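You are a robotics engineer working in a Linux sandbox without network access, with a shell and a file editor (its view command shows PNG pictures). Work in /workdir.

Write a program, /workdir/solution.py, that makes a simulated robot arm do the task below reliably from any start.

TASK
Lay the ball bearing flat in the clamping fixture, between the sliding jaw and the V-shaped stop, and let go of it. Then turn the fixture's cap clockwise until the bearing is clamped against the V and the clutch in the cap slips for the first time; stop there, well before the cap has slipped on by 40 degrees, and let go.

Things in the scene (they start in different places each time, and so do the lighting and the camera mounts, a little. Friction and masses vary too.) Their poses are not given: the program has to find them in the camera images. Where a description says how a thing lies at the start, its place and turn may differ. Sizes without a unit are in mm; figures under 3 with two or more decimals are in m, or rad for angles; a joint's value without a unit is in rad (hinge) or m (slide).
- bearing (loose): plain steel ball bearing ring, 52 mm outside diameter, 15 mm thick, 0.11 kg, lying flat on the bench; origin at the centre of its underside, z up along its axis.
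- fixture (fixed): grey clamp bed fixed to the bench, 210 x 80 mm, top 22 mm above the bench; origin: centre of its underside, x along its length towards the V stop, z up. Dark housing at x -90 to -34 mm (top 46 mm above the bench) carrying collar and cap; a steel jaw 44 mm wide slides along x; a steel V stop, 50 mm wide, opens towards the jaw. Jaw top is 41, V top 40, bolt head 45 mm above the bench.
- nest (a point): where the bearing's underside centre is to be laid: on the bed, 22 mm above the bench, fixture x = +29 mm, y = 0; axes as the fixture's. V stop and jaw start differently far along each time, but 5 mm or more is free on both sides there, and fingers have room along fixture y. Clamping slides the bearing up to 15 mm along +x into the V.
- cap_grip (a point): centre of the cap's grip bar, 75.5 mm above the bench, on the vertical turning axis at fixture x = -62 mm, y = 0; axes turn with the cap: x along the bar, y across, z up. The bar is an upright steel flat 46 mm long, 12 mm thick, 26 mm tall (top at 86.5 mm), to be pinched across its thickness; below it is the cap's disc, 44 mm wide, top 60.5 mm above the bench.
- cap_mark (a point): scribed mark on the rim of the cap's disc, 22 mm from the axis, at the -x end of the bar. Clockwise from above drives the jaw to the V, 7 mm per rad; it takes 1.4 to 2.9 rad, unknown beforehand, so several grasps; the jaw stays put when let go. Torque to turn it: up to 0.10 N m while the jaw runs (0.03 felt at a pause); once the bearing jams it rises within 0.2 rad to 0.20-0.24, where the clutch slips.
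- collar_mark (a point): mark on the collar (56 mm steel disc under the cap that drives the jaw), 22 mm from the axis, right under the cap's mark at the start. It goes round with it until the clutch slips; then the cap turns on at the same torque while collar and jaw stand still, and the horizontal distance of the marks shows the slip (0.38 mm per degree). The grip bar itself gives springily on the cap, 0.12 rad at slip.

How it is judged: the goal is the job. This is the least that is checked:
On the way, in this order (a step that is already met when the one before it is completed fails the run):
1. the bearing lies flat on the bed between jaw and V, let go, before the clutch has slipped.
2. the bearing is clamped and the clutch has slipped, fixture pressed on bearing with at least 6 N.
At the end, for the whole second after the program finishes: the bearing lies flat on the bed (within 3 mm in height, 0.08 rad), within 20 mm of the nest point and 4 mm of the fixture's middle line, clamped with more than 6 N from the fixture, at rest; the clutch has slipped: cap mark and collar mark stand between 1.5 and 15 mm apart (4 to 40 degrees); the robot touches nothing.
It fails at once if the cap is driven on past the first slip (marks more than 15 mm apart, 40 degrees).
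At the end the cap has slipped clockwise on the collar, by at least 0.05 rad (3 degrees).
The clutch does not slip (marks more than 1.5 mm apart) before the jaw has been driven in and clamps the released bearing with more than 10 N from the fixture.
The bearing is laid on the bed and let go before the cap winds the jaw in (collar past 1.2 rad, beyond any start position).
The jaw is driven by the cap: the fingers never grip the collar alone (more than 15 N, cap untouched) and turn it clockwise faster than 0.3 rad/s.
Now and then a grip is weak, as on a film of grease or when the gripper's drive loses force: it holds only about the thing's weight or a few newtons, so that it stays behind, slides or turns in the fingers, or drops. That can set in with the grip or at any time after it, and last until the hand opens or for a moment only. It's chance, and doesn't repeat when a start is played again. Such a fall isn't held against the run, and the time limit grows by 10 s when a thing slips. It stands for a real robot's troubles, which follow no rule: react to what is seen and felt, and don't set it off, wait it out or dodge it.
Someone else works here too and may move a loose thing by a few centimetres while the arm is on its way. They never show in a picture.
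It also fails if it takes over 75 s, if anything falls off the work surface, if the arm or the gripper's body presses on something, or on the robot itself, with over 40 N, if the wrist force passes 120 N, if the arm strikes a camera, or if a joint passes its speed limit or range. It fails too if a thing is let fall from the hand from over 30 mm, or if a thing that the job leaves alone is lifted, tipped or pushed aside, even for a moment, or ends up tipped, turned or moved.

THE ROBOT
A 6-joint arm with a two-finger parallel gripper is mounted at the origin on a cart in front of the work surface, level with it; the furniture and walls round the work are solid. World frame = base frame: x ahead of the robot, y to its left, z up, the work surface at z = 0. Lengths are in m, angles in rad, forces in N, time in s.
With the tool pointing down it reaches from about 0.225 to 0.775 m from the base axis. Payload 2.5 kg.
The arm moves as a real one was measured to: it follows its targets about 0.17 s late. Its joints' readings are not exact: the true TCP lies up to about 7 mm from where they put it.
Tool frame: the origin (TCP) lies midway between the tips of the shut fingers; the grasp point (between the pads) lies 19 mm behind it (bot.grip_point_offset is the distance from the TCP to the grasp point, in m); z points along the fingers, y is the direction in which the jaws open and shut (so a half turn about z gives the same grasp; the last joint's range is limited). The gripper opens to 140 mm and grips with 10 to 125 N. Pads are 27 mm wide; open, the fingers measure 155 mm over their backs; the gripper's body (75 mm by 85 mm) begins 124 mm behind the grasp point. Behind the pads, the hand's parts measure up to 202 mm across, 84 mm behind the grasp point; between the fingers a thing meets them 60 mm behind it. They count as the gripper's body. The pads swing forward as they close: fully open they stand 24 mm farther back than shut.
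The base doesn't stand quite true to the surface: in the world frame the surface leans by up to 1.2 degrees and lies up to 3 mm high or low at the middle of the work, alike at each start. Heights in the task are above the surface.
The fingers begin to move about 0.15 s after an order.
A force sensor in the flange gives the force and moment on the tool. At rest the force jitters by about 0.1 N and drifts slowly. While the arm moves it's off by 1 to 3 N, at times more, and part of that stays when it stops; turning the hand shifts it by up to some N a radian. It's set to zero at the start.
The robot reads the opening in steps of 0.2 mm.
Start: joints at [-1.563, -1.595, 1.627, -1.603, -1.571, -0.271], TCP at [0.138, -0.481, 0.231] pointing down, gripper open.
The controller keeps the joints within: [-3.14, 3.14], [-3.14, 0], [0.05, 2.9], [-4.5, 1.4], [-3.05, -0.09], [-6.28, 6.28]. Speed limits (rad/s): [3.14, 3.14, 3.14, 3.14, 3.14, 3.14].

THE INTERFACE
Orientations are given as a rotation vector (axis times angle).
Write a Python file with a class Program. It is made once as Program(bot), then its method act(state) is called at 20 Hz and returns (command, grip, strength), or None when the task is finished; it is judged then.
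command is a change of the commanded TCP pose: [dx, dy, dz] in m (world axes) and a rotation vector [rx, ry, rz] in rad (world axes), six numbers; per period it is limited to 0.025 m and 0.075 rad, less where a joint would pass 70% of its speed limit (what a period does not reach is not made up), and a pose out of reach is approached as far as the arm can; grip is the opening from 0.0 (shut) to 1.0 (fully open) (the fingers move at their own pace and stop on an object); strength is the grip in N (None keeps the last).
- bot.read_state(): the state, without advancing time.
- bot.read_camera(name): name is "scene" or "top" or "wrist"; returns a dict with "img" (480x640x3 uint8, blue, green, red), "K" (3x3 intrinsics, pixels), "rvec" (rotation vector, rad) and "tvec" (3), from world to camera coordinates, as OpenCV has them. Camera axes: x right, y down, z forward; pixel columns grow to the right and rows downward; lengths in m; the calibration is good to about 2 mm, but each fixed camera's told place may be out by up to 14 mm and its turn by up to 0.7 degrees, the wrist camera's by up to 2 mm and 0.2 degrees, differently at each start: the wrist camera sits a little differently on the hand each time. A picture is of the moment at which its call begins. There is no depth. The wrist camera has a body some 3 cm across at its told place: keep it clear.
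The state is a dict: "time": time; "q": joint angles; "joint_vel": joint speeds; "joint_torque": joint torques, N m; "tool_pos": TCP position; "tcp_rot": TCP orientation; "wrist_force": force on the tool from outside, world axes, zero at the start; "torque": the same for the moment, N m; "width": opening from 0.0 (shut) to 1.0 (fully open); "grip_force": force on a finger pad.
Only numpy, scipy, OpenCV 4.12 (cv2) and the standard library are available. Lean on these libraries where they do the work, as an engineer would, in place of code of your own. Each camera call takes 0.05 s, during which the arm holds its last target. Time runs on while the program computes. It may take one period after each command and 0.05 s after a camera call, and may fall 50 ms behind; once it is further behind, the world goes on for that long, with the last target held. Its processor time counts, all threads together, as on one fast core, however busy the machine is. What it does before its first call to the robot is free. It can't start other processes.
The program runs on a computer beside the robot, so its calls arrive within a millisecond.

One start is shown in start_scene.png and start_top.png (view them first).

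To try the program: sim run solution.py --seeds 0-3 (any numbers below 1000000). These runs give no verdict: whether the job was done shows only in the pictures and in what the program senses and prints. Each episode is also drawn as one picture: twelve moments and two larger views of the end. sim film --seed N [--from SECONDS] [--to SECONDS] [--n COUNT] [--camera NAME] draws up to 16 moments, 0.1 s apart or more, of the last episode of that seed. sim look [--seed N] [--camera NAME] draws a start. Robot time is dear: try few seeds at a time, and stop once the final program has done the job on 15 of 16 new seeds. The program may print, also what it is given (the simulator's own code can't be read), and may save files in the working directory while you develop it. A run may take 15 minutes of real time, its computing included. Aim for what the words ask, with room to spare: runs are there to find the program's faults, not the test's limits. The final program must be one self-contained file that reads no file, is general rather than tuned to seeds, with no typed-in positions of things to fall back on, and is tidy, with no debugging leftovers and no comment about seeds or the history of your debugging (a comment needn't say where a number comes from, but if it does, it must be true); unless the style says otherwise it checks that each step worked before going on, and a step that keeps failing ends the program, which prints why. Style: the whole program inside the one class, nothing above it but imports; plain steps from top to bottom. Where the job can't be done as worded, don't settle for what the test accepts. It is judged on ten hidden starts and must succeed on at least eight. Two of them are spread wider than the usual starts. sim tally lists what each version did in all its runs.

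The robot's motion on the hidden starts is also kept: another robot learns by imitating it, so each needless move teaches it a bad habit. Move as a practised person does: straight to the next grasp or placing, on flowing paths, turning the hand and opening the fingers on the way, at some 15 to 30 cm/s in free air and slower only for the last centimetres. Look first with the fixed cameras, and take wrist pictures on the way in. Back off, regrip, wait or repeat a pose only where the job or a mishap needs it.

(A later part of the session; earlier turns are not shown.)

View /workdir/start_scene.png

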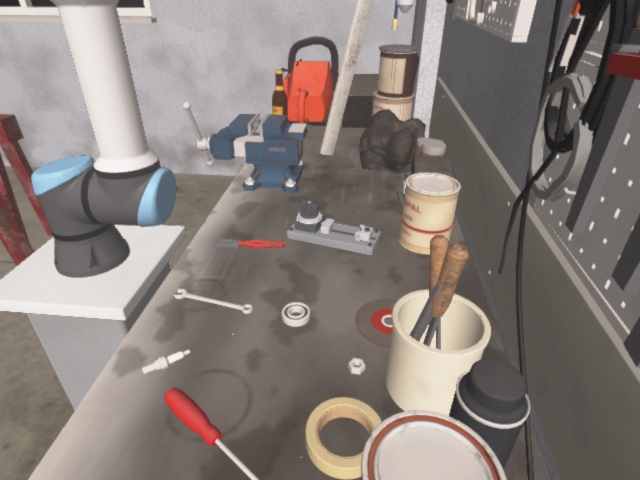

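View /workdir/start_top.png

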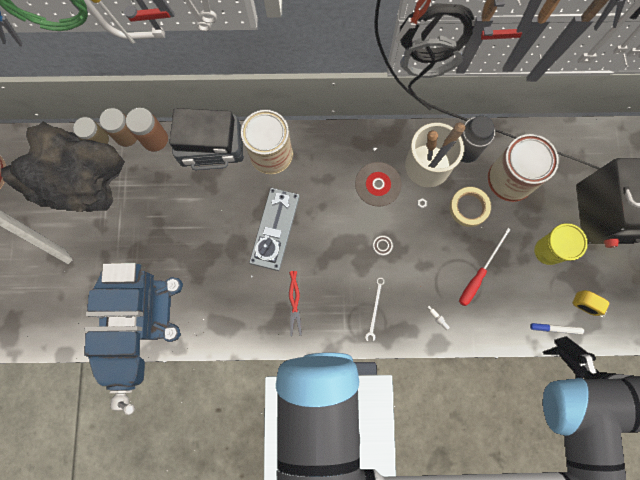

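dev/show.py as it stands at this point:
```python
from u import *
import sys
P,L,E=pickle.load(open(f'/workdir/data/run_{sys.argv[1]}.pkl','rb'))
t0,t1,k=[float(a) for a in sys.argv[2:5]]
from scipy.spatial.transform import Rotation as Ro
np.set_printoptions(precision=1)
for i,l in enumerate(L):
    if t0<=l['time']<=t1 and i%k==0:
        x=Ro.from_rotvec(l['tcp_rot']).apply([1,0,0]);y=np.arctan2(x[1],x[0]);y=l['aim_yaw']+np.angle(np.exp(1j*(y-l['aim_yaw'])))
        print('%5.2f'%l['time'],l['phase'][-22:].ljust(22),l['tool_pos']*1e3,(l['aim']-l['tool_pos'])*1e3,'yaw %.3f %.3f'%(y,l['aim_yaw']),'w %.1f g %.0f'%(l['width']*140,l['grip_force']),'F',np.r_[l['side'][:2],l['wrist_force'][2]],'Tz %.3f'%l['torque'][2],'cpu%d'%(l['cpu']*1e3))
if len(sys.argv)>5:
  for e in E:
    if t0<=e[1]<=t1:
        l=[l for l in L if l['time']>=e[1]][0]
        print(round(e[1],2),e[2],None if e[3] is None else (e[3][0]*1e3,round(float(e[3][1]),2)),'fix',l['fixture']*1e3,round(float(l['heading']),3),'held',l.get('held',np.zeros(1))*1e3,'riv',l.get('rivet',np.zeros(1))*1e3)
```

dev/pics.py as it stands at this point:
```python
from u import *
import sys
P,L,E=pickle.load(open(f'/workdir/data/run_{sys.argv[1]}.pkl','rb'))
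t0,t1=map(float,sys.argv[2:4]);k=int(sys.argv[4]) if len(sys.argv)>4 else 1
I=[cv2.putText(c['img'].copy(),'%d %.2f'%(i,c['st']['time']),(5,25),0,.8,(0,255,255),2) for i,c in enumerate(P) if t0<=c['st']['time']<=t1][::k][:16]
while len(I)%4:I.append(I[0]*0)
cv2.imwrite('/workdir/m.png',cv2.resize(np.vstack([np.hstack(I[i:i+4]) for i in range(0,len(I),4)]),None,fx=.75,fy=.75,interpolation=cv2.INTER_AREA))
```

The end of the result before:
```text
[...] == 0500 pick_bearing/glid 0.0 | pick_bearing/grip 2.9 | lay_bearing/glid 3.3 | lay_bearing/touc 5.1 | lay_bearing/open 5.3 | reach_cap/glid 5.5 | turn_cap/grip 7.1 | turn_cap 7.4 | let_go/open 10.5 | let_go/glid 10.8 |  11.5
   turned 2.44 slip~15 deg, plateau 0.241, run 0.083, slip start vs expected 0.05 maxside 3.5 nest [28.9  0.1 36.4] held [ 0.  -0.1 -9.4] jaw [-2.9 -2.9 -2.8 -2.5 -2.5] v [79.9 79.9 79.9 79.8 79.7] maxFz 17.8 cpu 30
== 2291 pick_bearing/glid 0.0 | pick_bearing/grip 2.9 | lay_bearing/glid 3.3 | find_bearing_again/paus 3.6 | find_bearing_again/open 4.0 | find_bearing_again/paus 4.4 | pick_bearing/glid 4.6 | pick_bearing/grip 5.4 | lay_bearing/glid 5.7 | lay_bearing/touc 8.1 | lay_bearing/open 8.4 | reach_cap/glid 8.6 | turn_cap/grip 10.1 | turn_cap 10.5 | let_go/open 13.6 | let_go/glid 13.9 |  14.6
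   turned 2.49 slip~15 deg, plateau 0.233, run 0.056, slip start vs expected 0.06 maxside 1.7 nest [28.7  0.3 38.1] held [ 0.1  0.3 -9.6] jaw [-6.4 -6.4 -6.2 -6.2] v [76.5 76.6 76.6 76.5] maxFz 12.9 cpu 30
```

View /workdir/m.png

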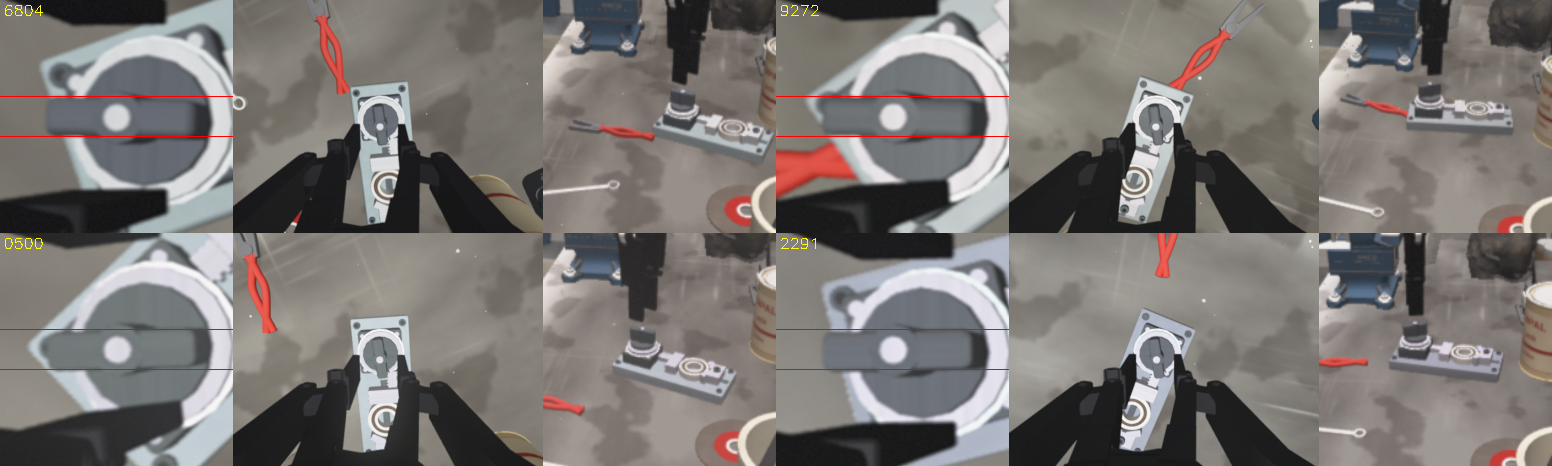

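```bash
cd /workdir; python3 dev/show.py 2291 2.6 6.0 1 e; python3 dev/show.py 9272 2.6 6.4 1 | cut -c1-170; python3 dev/pics.py 2291 2.4 6.5
```

View /workdir/m.png

```text
 2.62 pick_bearing/glide     [ 518.4 -263.2   32.3] [  0.5   0.7 -20. ] yaw -0.221 -0.222 w 69.9 g 0 F [ 0.6  0.1 -0.1] Tz 0.084 cpu0
 2.67 pick_bearing/glide     [ 518.6 -262.9   26.6] [  0.3   0.5 -17. ] yaw -0.222 -0.222 w 69.9 g 0 F [0.7 0.1 0.1] Tz 0.075 cpu18
 2.77 pick_bearing/glide     [ 518.8 -262.6   17.9] [ 0.2  0.2 -9.6] yaw -0.222 -0.222 w 69.9 g 0 F [ 0.5 -0.2 -0.4] Tz 0.082 cpu0
 2.82 pick_bearing/glide     [ 518.8 -262.6   15. ] [ 0.1  0.2 -7.8] yaw -0.222 -0.222 w 69.9 g 0 F [ 0.5 -0.2  0.4] Tz 0.088 cpu0
 2.87 pick_bearing/glide     [ 518.9 -262.5   12.6] [ 0.   0.2 -5.8] yaw -0.222 -0.222 w 69.9 g 0 F [-0.1  0.1 -0.2] Tz 0.098 cpu0
 2.92 pick_bearing/grip      [ 518.9 -262.4   10.6] [ 0.   0.1 -3.9] yaw -0.222 -0.222 w 69.9 g 0 F [ 0.6  0.  -0.3] Tz 0.081 cpu20
 3.02 pick_bearing/grip      [ 518.8 -262.3    8.1] [ 0.1  0.  -1.3] yaw -0.222 -0.222 w 69.9 g 0 F [0.4 0.1 0.2] Tz 0.079 cpu0
 3.07 pick_bearing/grip      [ 518.8 -262.3    7.5] [ 0.1 -0.  -0.7] yaw -0.222 -0.222 w 69.9 g 0 F [ 0.1 -0.1  0.1] Tz 0.089 cpu0
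 3.12 pick_bearing/grip      [ 518.9 -262.3    7.2] [ 0.1 -0.  -0.4] yaw -0.222 -0.222 w 69.9 g 0 F [ 0.  -0.1 -0. ] Tz 0.078 cpu0
 3.17 pick_bearing/grip      [ 518.9 -262.3    7. ] [ 0.   0.  -0.2] yaw -0.222 -0.222 w 60.0 g 0 F [-0.   0.   0.1] Tz 0.082 cpu0
 3.22 pick_bearing/grip      [ 519.  -262.3    7. ] [-0.   0.  -0.2] yaw -0.222 -0.222 w 49.1 g 40 F [-2.9  1.8 12.9] Tz 0.084 cpu0
 3.27 lay_bearing/glide      [ 519.1 -262.5    7.2] [-0.2  0.2  1.3] yaw -0.222 -0.222 w 49.1 g 39 F [-0.5  0.5  5.8] Tz 0.088 cpu1
 3.32 lay_bearing/glide      [ 519.2 -262.5    7.3] [-0.2  0.2  4.8] yaw -0.222 -0.222 w 49.1 g 39 F [-0.1 -0.2  5.6] Tz 0.091 cpu0
 3.37 lay_bearing/glide      [ 519.1 -262.4    7.4] [-0.1  0.2 13.8] yaw -0.222 -0.222 w 48.9 g 40 F [ 0.4 -0.1 -0.8] Tz 0.078 cpu1
 3.42 lay_bearing/glide      [ 518.8 -262.2    8.2] [ 0.2  0.8 26.2] yaw -0.222 -0.222 w 48.9 g 40 F [-0.3 -0.  -2.6] Tz 0.087 cpu18
 3.52 lay_bearing/glide      [ 518.8 -262.2   14.6] [ 0.4  2.7 30.1] yaw -0.222 -0.222 w 51.0 g 6 F [ 0.4  0.  -0.9] Tz 0.088 cpu0
 3.57 lay_bearing/glide      [ 518.7 -262.    19.4] [ 0.9  7.3 36.5] yaw -0.222 -0.222 w 46.5 g 0 F [ 0.2 -0.3 -1.2] Tz 0.079 cpu1
 3.62 nd_bearing_again/pause [ 518.8 -261.4   26.4] [ 0.8  6.7 29.5] yaw -0.222 -0.222 w 26.3 g 0 F [-0.6 -0.4 -1.4] Tz 0.093 cpu0
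 3.67 nd_bearing_again/pause [ 519.1 -260.1   35. ] [ 0.5  5.4 20.8] yaw -0.222 -0.222 w 6.0 g 0 F [ 0.1  0.1 -0.7] Tz 0.078 cpu0
 3.72 nd_bearing_again/pause [ 519.6 -258.4   43.2] [ 0.   3.7 12.6] yaw -0.222 -0.222 w 0.2 g 0 F [0.6 0.4 1.1] Tz 0.090 cpu0
 3.77 nd_bearing_again/pause [ 519.8 -257.1   48.8] [-0.3  2.3  7.1] yaw -0.222 -0.222 w 0.0 g 0 F [ 0.4 -0.3  1.2] Tz 0.090 cpu0
 3.82 nd_bearing_again/pause [ 519.9 -256.1   52. ] [-0.3  1.4  3.8] yaw -0.222 -0.222 w 0.0 g 0 F [ 0.2  0.  -0. ] Tz 0.087 cpu0
 3.87 nd_bearing_again/pause [ 519.8 -255.5   53.8] [-0.2  0.8  2.1] yaw -0.222 -0.222 w 0.0 g 0 F [ 0.2 -0.2 -0.1] Tz 0.088 cpu0
 3.92 nd_bearing_again/pause [ 519.7 -255.2   54.8] [-0.1  0.4  1.1] yaw -0.222 -0.222 w 0.0 g 0 F [ 0.2 -0.3 -0.1] Tz 0.086 cpu0
 3.97 nd_bearing_again/pause [ 519.6 -255.    55.3] [-0.1  0.3  0.6] yaw -0.222 -0.222 w 0.0 g 0 F [-0.  -0.1  0.3] Tz 0.095 cpu0
 4.02 ing_again/open_fingers [ 519.6 -254.9   55.5] [-0.   0.1  0.3] yaw -0.222 -0.222 w 0.0 g 0 F [ 0.5 -0.1 -0. ] Tz 0.100 cpu0
 4.07 ing_again/open_fingers [ 519.6 -254.8   55.7] [-0.   0.1  0.2] yaw -0.222 -0.222 w 0.0 g 0 F [ 0.2 -0.1  0.2] Tz 0.073 cpu0
 4.12 ing_again/open_fingers [ 519.6 -254.8   55.8] [-0.   0.1  0.1] yaw -0.222 -0.222 w 0.0 g 0 F [ 0.3 -0.3 -0.1] Tz 0.093 cpu0
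 4.17 ing_again/open_fingers [ 519.6 -254.7   55.8] [-0.   0.   0.1] yaw -0.222 -0.222 w 0.0 g 0 F [ 0.1 -0.1  0.1] Tz 0.088 cpu0
 4.22 ing_again/open_fingers [ 519.6 -254.7   55.8] [-0.  0.  0.] yaw -0.222 -0.222 w 9.9 g 0 F [ 0.2 -0.4 -0. ] Tz 0.086 cpu0
 4.27 ing_again/open_fingers [ 519.6 -254.7   55.8] [0. 0. 0.] yaw -0.222 -0.222 w 22.4 g 0 F [ 0.2 -0.3 -0.4] Tz 0.094 cpu0
 4.32 ing_again/open_fingers [ 519.6 -254.7   55.9] [0. 0. 0.] yaw -0.222 -0.222 w 34.9 g 0 F [ 0.  -0.3 -0.5] Tz 0.090 cpu0
 4.37 ing_again/open_fingers [ 519.6 -254.7   55.8] [ 0. -0.  0.] yaw -0.222 -0.222 w 47.4 g 0 F [ 0.2 -0.2 -0.2] Tz 0.087 cpu0
 4.42 nd_bearing_again/pause [ 519.6 -254.7   55.9] [ 0.  0. -0.] yaw -0.222 -0.222 w 59.8 g 0 F [ 0.2 -0.1  0.2] Tz 0.086 cpu0
 4.47 nd_bearing_again/pause [ 519.6 -254.7   55.9] [ 0. -0.  0.] yaw -0.222 -0.222 w 69.3 g 0 F [ 0.1 -0.2 -0. ] Tz 0.092 cpu0
 4.52 nd_bearing_again/pause [ 519.6 -254.7   55.9] [ 0. -0.  0.] yaw -0.222 -0.222 w 69.9 g 0 F [ 0.2 -0.4  0. ] Tz 0.088 cpu0
 4.57 nd_bearing_again/pause [ 519.6 -254.7   55.9] [0. 0. 0.] yaw -0.222 -0.222 w 69.9 g 0 F [ 0.2 -0.2 -0.1] Tz 0.092 cpu0
 4.62 pick_bearing/glide     [ 519.6 -254.7   55.9] [-0.1 -1.3 -1.2] yaw -0.222 -0.222 w 69.9 g 0 F [ 0.2 -0.   0.1] Tz 0.088 cpu24
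 4.72 pick_bearing/glide     [ 519.6 -254.7   55.9] [-0.2 -3.2 -4.1] yaw -0.222 -0.222 w 69.9 g 0 F [ 0.2 -0.1  0.1] Tz 0.089 cpu0
 4.77 pick_bearing/glide     [ 519.6 -255.    55.7] [ -0.3  -5.8 -12.6] yaw -0.222 -0.222 w 69.9 g 0 F [-0.3 -0.   0.1] Tz 0.084 cpu0
 4.82 pick_bearing/glide     [ 519.6 -255.7   54.9] [ -0.5  -6.3 -23.6] yaw -0.222 -0.222 w 69.9 g 0 F [-0.   0.7  0.2] Tz 0.091 cpu19
 4.92 pick_bearing/glide     [ 519.5 -258.5   49.1] [ -0.4  -3.7 -23.4] yaw -0.222 -0.222 w 69.9 g 0 F [-0.2  0.3  0.2] Tz 0.086 cpu0
 4.97 pick_bearing/glide     [ 519.5 -259.7   44.7] [ -0.4  -2.4 -23.5] yaw -0.222 -0.222 w 69.9 g 0 F [-0.1  0.5  1.3] Tz 0.061 cpu0
 5.02 pick_bearing/glide     [ 519.5 -260.7   39. ] [ -0.4  -1.5 -23.2] yaw -0.222 -0.222 w 69.9 g 0 F [ 0.5  0.5 -0.1] Tz 0.081 cpu1
 5.07 pick_bearing/glide     [ 519.3 -261.3   33. ] [ -0.2  -0.8 -21. ] yaw -0.222 -0.222 w 69.9 g 0 F [0.  0.3 0.2] Tz 0.077 cpu22
 5.17 pick_bearing/glide     [ 519.1 -261.9   22.7] [ -0.   -0.2 -12.5] yaw -0.222 -0.222 w 69.9 g 0 F [ 0.4 -0.1 -0.1] Tz 0.087 cpu1
 5.22 pick_bearing/glide     [ 519.1 -262.    19.1] [ -0.   -0.1 -10.3] yaw -0.222 -0.222 w 69.9 g 0 F [ 0.4 -0.4  0.5] Tz 0.089 cpu1
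 5.27 pick_bearing/glide     [ 519.  -262.1   15.9] [-0.  -0.  -8.9] yaw -0.222 -0.222 w 69.9 g 0 F [ 0.2  0.1 -0. ] Tz 0.081 cpu0
 5.32 pick_bearing/glide     [ 519.  -262.1   13.3] [ 0.   0.  -6.4] yaw -0.222 -0.222 w 69.9 g 0 F [ 0.3  0.  -0.1] Tz 0.080 cpu20
 5.42 pick_bearing/grip      [ 519.  -262.     9.5] [ 0.   0.  -2.5] yaw -0.222 -0.222 w 69.9 g 0 F [ 0.6  0.1 -0.2] Tz 0.084 cpu0
 5.47 pick_bearing/grip      [ 519.  -262.     8.4] [ 0.1 -0.  -1.4] yaw -0.222 -0.222 w 69.9 g 0 F [ 0.2 -0.3 -0.3] Tz 0.080 cpu0
 5.52 pick_bearing/grip      [ 519.  -262.     7.7] [ 0.1 -0.  -0.8] yaw -0.222 -0.222 w 69.9 g 0 F [ 0.3 -0.2 -0.4] Tz 0.083 cpu0
 5.57 pick_bearing/grip      [ 519.  -262.     7.4] [ 0.1 -0.  -0.4] yaw -0.222 -0.222 w 69.9 g 0 F [ 0.3 -0.7  0.1] Tz 0.073 cpu0
 5.62 pick_bearing/grip      [ 519.  -262.     7.2] [ 0.  -0.  -0.2] yaw -0.222 -0.222 w 60.0 g 0 F [ 0.2 -0.6 -0.4] Tz 0.084 cpu0
 5.67 pick_bearing/grip      [ 519.1 -262.1    7.2] [-0.   0.  -0.2] yaw -0.222 -0.222 w 49.1 g 40 F [-3.6  1.5 12.7] Tz 0.087 cpu0
 5.72 lay_bearing/glide      [ 519.3 -262.2    7.4] [-0.2  0.2  1.3] yaw -0.222 -0.222 w 48.9 g 39 F [-0.6  0.3  6.2] Tz 0.090 cpu1
 5.77 lay_bearing/glide      [ 519.3 -262.2    7.4] [-0.2  0.2  4.8] yaw -0.222 -0.222 w 48.9 g 39 F [-0.4  0.2  5.7] Tz 0.088 cpu2
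 5.82 lay_bearing/glide      [ 519.2 -262.2    7.6] [-0.1  0.2 13.8] yaw -0.222 -0.222 w 48.9 g 40 F [ 0.4 -0.9 -0.6] Tz 0.077 cpu0
 5.87 lay_bearing/glide      [ 518.9 -261.9    8.4] [ 0.2  0.8 26.2] yaw -0.222 -0.222 w 48.9 g 40 F [ 0.3 -0.2 -2.1] Tz 0.073 cpu17
 5.97 lay_bearing/glide      [ 518.9 -261.8   14.8] [ 0.4  2.6 30.1] yaw -0.222 -0.222 w 48.9 g 40 F [ 0.1 -0.4 -1.5] Tz 0.071 cpu0
2.67 11 (np.float64(518.908553964491), -0.26) fix [547.3 129.2   0. ] -0.222 held [0. 0. 0.] riv [0.]
2.92 12 (np.float64(518.9778833876045), -0.26) fix [547.3 129.2   0. ] -0.222 held [0. 0. 0.] riv [0.]
3.42 13 (np.float64(518.7954524938651), -0.26) fix [547.3 129.2   0. ] -0.222 held [ 0.1  0.3 -9.7] riv [0.]
4.62 14 (np.float64(519.154657146726), -0.26) fix [547.3 129.2   0. ] -0.222 held [ 0.1  0.3 -9.7] riv [0.]
4.82 15 (np.float64(519.1094968541561), -0.26) fix [547.3 129.2   0. ] -0.222 held [ 0.1  0.3 -9.7] riv [0.]
5.07 16 (np.float64(519.0173784242845), -0.26) fix [547.3 129.2   0. ] -0.222 held [ 0.1  0.3 -9.7] riv [0.]
5.32 17 (np.float64(519.0076544674172), -0.26) fix [547.3 129.2   0. ] -0.222 held [ 0.1  0.3 -9.7] riv [0.]
5.87 18 (np.float64(518.8747128538927), -0.26) fix [547.3 129.2   0. ] -0.222 held [ 0.1  0.3 -9.6] riv [0.]
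 2.61 pick_bearing/glide     [ 507.1 -235.9   35.6] [  0.7   0.7 -21.3] yaw 0.058 0.058 w 69.9 g 0 F [ 0.4  0.5 -1.1] Tz -0.002 cpu0
 2.66 pick_bearing/glide     [ 507.3 -235.6   29.5] [  0.4   0.5 -18.2] yaw 0.058 0.058 w 69.9 g 0 F [ 0.5  0.2 -1.1] Tz 0.005 cpu22
 2.76 pick_bearing/glide     [ 507.5 -235.2   20.2] [  0.3   0.2 -10.3] yaw 0.058 0.058 w 69.9 g 0 F [ 0.   0.4 -0.4] Tz -0.000 cpu0
 2.81 pick_bearing/glide     [ 507.6 -235.2   17.2] [ 0.2  0.1 -8.4] yaw 0.058 0.058 w 69.9 g 0 F [ 0.4  0.  -0.3] Tz -0.000 cpu0
 2.86 pick_bearing/glide     [ 507.7 -235.1   14.6] [ 0.1  0.1 -6.5] yaw 0.058 0.058 w 69.9 g 0 F [ 0.4  0.  -0.3] Tz -0.002 cpu0
 2.91 pick_bearing/grip      [ 507.7 -235.1   12.5] [ 0.1  0.1 -4.5] yaw 0.058 0.058 w 69.9 g 0 F [-0.3  0.2 -0.8] Tz -0.001 cpu22
 3.01 pick_bearing/grip      [ 507.7 -235.     9.7] [ 0.1 -0.  -1.6] yaw 0.058 0.058 w 69.9 g 0 F [ 0.1 -0.  -0.6] Tz 0.003 cpu0
 3.06 pick_bearing/grip      [ 507.7 -235.     9. ] [ 0.1 -0.  -0.9] yaw 0.058 0.058 w 69.9 g 0 F [-0.   0.3 -0.4] Tz -0.004 cpu0
 3.11 pick_bearing/grip      [ 507.7 -235.     8.6] [ 0.1 -0.  -0.5] yaw 0.058 0.058 w 69.9 g 0 F [ 0.2  0.4 -0.6] Tz 0.005 cpu0
 3.16 pick_bearing/grip      [ 507.8 -235.     8.4] [ 0.  -0.  -0.3] yaw 0.058 0.058 w 60.0 g 0 F [ 0.2  0.1 -0.6] Tz -0.002 cpu0
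 3.21 pick_bearing/grip      [ 507.8 -235.1    8.3] [-0.   0.1 -0.2] yaw 0.058 0.058 w 48.9 g 40 F [-5.4  3.8 19.4] Tz 0.003 cpu0
 3.26 lay_bearing/glide      [ 508.  -235.3    8.6] [-0.2  0.2  1.3] yaw 0.058 0.058 w 48.7 g 39 F [-0.7  0.5  6.9] Tz 0.005 cpu1
 3.31 lay_bearing/glide      [ 508.  -235.3    8.6] [-0.3  0.2  4.8] yaw 0.058 0.058 w 48.7 g 39 F [-0.7  0.7  6.6] Tz -0.008 cpu0
 3.36 lay_bearing/glide      [ 508.  -235.2    8.8] [-0.1  0.3 13.8] yaw 0.058 0.058 w 48.7 g 40 F [ 0.6 -0.6 -1.1] Tz -0.010 cpu0
 3.41 lay_bearing/glide      [ 507.7 -235.     9.5] [ 0.4  0.9 26.1] yaw 0.058 0.058 w 48.6 g 40 F [ 0.2 -0.3 -2.6] Tz -0.017 cpu17
 3.51 lay_bearing/glide      [ 507.7 -234.9   15.9] [ 1.   2.9 30. ] yaw 0.058 0.058 w 48.6 g 40 F [ 0.4 -0.  -1.7] Tz -0.007 cpu1
 3.56 lay_bearing/glide      [ 507.6 -234.6   20.6] [ 2.6  7.7 36.3] yaw 0.058 0.058 w 48.6 g 40 F [-0.3  0.1 -3.1] Tz 0.005 cpu0
 3.61 lay_bearing/glide      [ 507.8 -234.    27.6] [ 6.1 21.2 42. ] yaw 0.058 0.058 w 48.6 g 40 F [-0.4 -0.5 -2.9] Tz 0.003 cpu1
 3.66 lay_bearing/glide      [ 508.4 -232.5   36.3] [ 9.7 37.1 40.7] yaw 0.058 0.058 w 48.6 g 40 F [-0.1 -1.7 -2.3] Tz 0.006 cpu20
 3.76 lay_bearing/glide      [ 511.7 -223.    55.4] [ 9.3 39.9 24.9] yaw 0.058 0.058 w 48.6 g 40 F [ 0.3 -0.7 -0. ] Tz -0.008 cpu0
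 3.81 lay_bearing/glide      [ 513.5 -216.1   62.6] [10.2 45.5 20.1] yaw 0.058 0.058 w 48.6 g 40 F [ 0.4 -1.1 -1.1] Tz -0.006 cpu0
 3.86 lay_bearing/glide      [ 515.9 -206.6   68.9] [11.7 54.8 16.5] yaw 0.058 0.058 w 48.6 g 40 F [-0.4 -0.3 -1.3] Tz 0.002 cpu0
 3.91 lay_bearing/glide      [ 518.5 -195.5   73.9] [12.8 62.8 13.4] yaw 0.058 0.058 w 48.6 g 40 F [ 0.2 -0.3 -0.8] Tz -0.002 cpu19
 4.01 lay_bearing/glide      [ 524.1 -170.8   81. ] [ 9.6 50.9  7.3] yaw 0.058 0.058 w 48.6 g 40 F [ 0.6  0.1 -0.4] Tz 0.001 cpu1
 4.06 lay_bearing/glide      [ 526.4 -159.7   83.2] [ 9.6 52.6  5.9] yaw 0.058 0.058 w 48.6 g 40 F [ 0.3 -1.8 -0.7] Tz -0.000 cpu1
 4.11 lay_bearing/glide      [ 528.8 -147.3   85. ] [10.4 59.4  5.1] yaw 0.058 0.058 w 48.6 g 40 F [ 0.6 -0.4 -1.1] Tz 0.005 cpu0
 4.16 lay_bearing/glide      [ 531.3 -134.5   86.5] [11.  65.8  4.3] yaw 0.058 0.058 w 48.6 g 40 F [ 0.9 -0.7 -1.4] Tz 0.000 cpu18
 4.26 lay_bearing/glide      [ 536.2 -108.    88.7] [ 8.1 52.1  2.5] yaw 0.059 0.058 w 48.6 g 40 F [ 0.8  0.7 -1.3] Tz 0.001 cpu1
 4.31 lay_bearing/glide      [538.2 -96.4  89.4] [ 8.  53.4  2. ] yaw 0.059 0.058 w 48.6 g 40 F [ 0.4 -1.3 -1.4] Tz -0.006 cpu0
 4.36 lay_bearing/glide      [540.3 -83.7  89.9] [ 8.6 60.   1.6] yaw 0.058 0.058 w 48.6 g 40 F [ 0.5 -1.3 -1.4] Tz -0.001 cpu1
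 4.41 lay_bearing/glide      [542.4 -70.7  90.4] [ 8.9 66.3  1.1] yaw 0.058 0.058 w 48.6 g 40 F [ 0.3 -0.2 -1.6] Tz -0.006 cpu18
 4.51 lay_bearing/glide      [546.4 -43.9  91.1] [ 6.5 52.5  0.3] yaw 0.059 0.058 w 48.6 g 40 F [ 0.2  1.3 -1.5] Tz -0.001 cpu0
 4.56 lay_bearing/glide      [548.  -32.2  91.3] [ 6.4 53.7 -0. ] yaw 0.059 0.058 w 48.6 g 40 F [-0.1 -0.3 -1.9] Tz -0.005 cpu0
 4.61 lay_bearing/glide      [549.7 -19.5  91.3] [ 6.7 60.4 -0.6] yaw 0.058 0.058 w 48.6 g 40 F [ 0.4  0.1 -1.3] Tz -0.003 cpu0
 4.66 lay_bearing/glide      [551.4  -6.4  91.3] [ 6.9 66.7 -1.3] yaw 0.058 0.058 w 48.6 g 40 F [ 0.3 -0.5 -1. ] Tz -0.012 cpu19
 4.76 lay_bearing/glide      [554.6  20.6  91. ] [ 4.8 52.7 -1.7] yaw 0.059 0.058 w 48.6 g 40 F [-0.1  1.4 -1.9] Tz -0.007 cpu2
 4.81 lay_bearing/glide      [555.9  32.3  90.7] [ 4.6 53.9 -2.3] yaw 0.059 0.058 w 48.6 g 40 F [ 0.1 -0.4 -2. ] Tz 0.008 cpu0
 4.86 lay_bearing/glide      [557.2  45.1  90.3] [ 4.6 60.4 -3.8] yaw 0.058 0.058 w 48.6 g 40 F [ 0.2  0.4 -1.9] Tz 0.003 cpu0
 4.91 lay_bearing/glide      [558.5  58.2  89.7] [ 5.2 68.  -7.9] yaw 0.058 0.063 w 48.6 g 40 F [-0.3  0.4 -1.9] Tz -0.005 cpu25
 5.01 lay_bearing/glide      [560.7  85.1  88. ] [ 3.6 53.5 -9.5] yaw 0.059 0.065 w 48.6 g 40 F [ 0.4  0.6 -1.2] Tz -0.009 cpu1
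 5.06 lay_bearing/glide      [561.7  97.1  86.6] [  3.1  52.5 -12.4] yaw 0.059 0.066 w 48.6 g 40 F [ 0.4 -1.1 -0.7] Tz -0.005 cpu1
 5.11 lay_bearing/glide      [562.8 110.1  84.4] [  2.2  52.1 -19.7] yaw 0.061 0.068 w 48.6 g 40 F [ 0.4 -0.9 -1.2] Tz -0.009 cpu0
 5.16 lay_bearing/glide      [563.8 123.1  81.5] [  1.3  43.9 -28.1] yaw 0.063 0.068 w 48.6 g 40 F [ 0.5 -0.2 -0.9] Tz -0.003 cpu22
 5.26 lay_bearing/glide      [564.8 146.1  72.5] [  0.3  21.5 -25. ] yaw 0.066 0.068 w 48.6 g 40 F [ 0.6  1.1 -1.4] Tz -0.007 cpu1
 5.31 lay_bearing/glide      [565.1 153.8  67.4] [ -0.   14.  -24.7] yaw 0.067 0.068 w 48.6 g 40 F [ 0.8  0.9 -0.7] Tz -0.006 cpu0
 5.36 lay_bearing/glide      [565.1 159.4  61.2] [ -0.1   8.5 -24.2] yaw 0.068 0.068 w 48.6 g 40 F [ 0.6  1.3 -0.9] Tz 0.000 cpu0
 5.41 lay_bearing/glide      [565.  163.   54.9] [  0.    4.8 -21.6] yaw 0.068 0.069 w 48.6 g 40 F [ 0.2  0.9 -1.5] Tz -0.009 cpu22
 5.51 lay_bearing/glide      [564.8 166.4  44.1] [  0.2   1.3 -12.6] yaw 0.068 0.069 w 48.6 g 40 F [-0.1  0.3 -2.7] Tz 0.008 cpu1
 5.56 lay_bearing/glide      [564.8 167.   40.4] [  0.2   0.6 -10.3] yaw 0.068 0.069 w 48.6 g 40 F [ 0.6  0.4 -1.7] Tz -0.005 cpu0
 5.61 lay_bearing/glide      [564.9 167.4  37.2] [ 0.2  0.3 -8.9] yaw 0.068 0.069 w 48.6 g 40 F [ 0.3  0.2 -1.5] Tz -0.001 cpu1
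 5.66 lay_bearing/glide      [564.9 167.5  34.6] [ 0.2  0.1 -6.7] yaw 0.069 0.069 w 48.6 g 40 F [-0.   0.1 -1.4] Tz 0.005 cpu18
 5.76 lay_bearing/touch_down [564.9 167.6  30.7] [ 0.2  0.  -3.4] yaw 0.069 0.069 w 48.6 g 40 F [ 0.4  0.4 -1.2] Tz 0.008 cpu0
 5.81 lay_bearing/touch_down [564.8 167.6  29.5] [ 0.2  0.  -2.8] yaw 0.069 0.069 w 48.6 g 40 F [ 0.1  0.  -1.2] Tz -0.015 cpu0
 5.86 lay_bearing/touch_down [564.9 167.6  28.7] [ 0.2  0.  -2.6] yaw 0.069 0.069 w 48.6 g 40 F [ 0.1  0.  -1.4] Tz -0.001 cpu0
 5.91 lay_bearing/touch_down [564.9 167.6  28. ] [ 0.1  0.  -2.5] yaw 0.069 0.069 w 48.6 g 40 F [-0.2  0.3 -1.5] Tz 0.002 cpu0
 5.96 lay_bearing/touch_down [565.1 167.7  27.7] [-0.1 -0.   0. ] yaw 0.069 0.069 w 48.7 g 41 F [-2.2 -0.3 10. ] Tz 0.029 cpu0
 6.01 y_bearing/open_fingers [565.5 167.7  27.5] [-0.5 -0.1  0.1] yaw 0.069 0.069 w 48.7 g 41 F [-3.3 -0.1 15.4] Tz 0.039 cpu0
 6.06 y_bearing/open_fingers [565.6 167.7  27.6] [-0.6 -0.1  0. ] yaw 0.069 0.069 w 48.7 g 41 F [-2.1 -0.  11.1] Tz 0.023 cpu0
 6.11 y_bearing/open_fingers [565.5 167.7  27.7] [-0.5 -0.1 -0.1] yaw 0.069 0.069 w 48.6 g 40 F [0.3 0.6 5.2] Tz 0.001 cpu0
 6.16 y_bearing/open_fingers [565.4 167.7  27.8] [-0.4 -0.1 -0.1] yaw 0.069 0.069 w 48.6 g 40 F [1.2 0.5 2.7] Tz -0.017 cpu0
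 6.21 reach_cap/glide        [565.1 167.6  27.6] [-0.1 -0.   1.8] yaw 0.069 0.069 w 58.7 g 0 F [ 0.  -0.1  0. ] Tz -0.004 cpu1
 6.26 reach_cap/glide        [565.  167.6  27.6] [-0.  -0.   5.3] yaw 0.069 0.069 w 67.4 g 0 F [ 0.4  0.4 -0.1] Tz -0.004 cpu0
 6.31 reach_cap/glide        [564.9 167.6  27.9] [ 0.1  0.  14.3] yaw 0.069 0.069 w 68.1 g 0 F [ 0.1  0.4 -0.3] Tz 0.002 cpu0
 6.36 reach_cap/glide        [564.9 167.6  29. ] [ 0.1  0.  26.3] yaw 0.069 0.069 w 68.1 g 0 F [ 0.3  0.4 -1.4] Tz -0.001 cpu21
```

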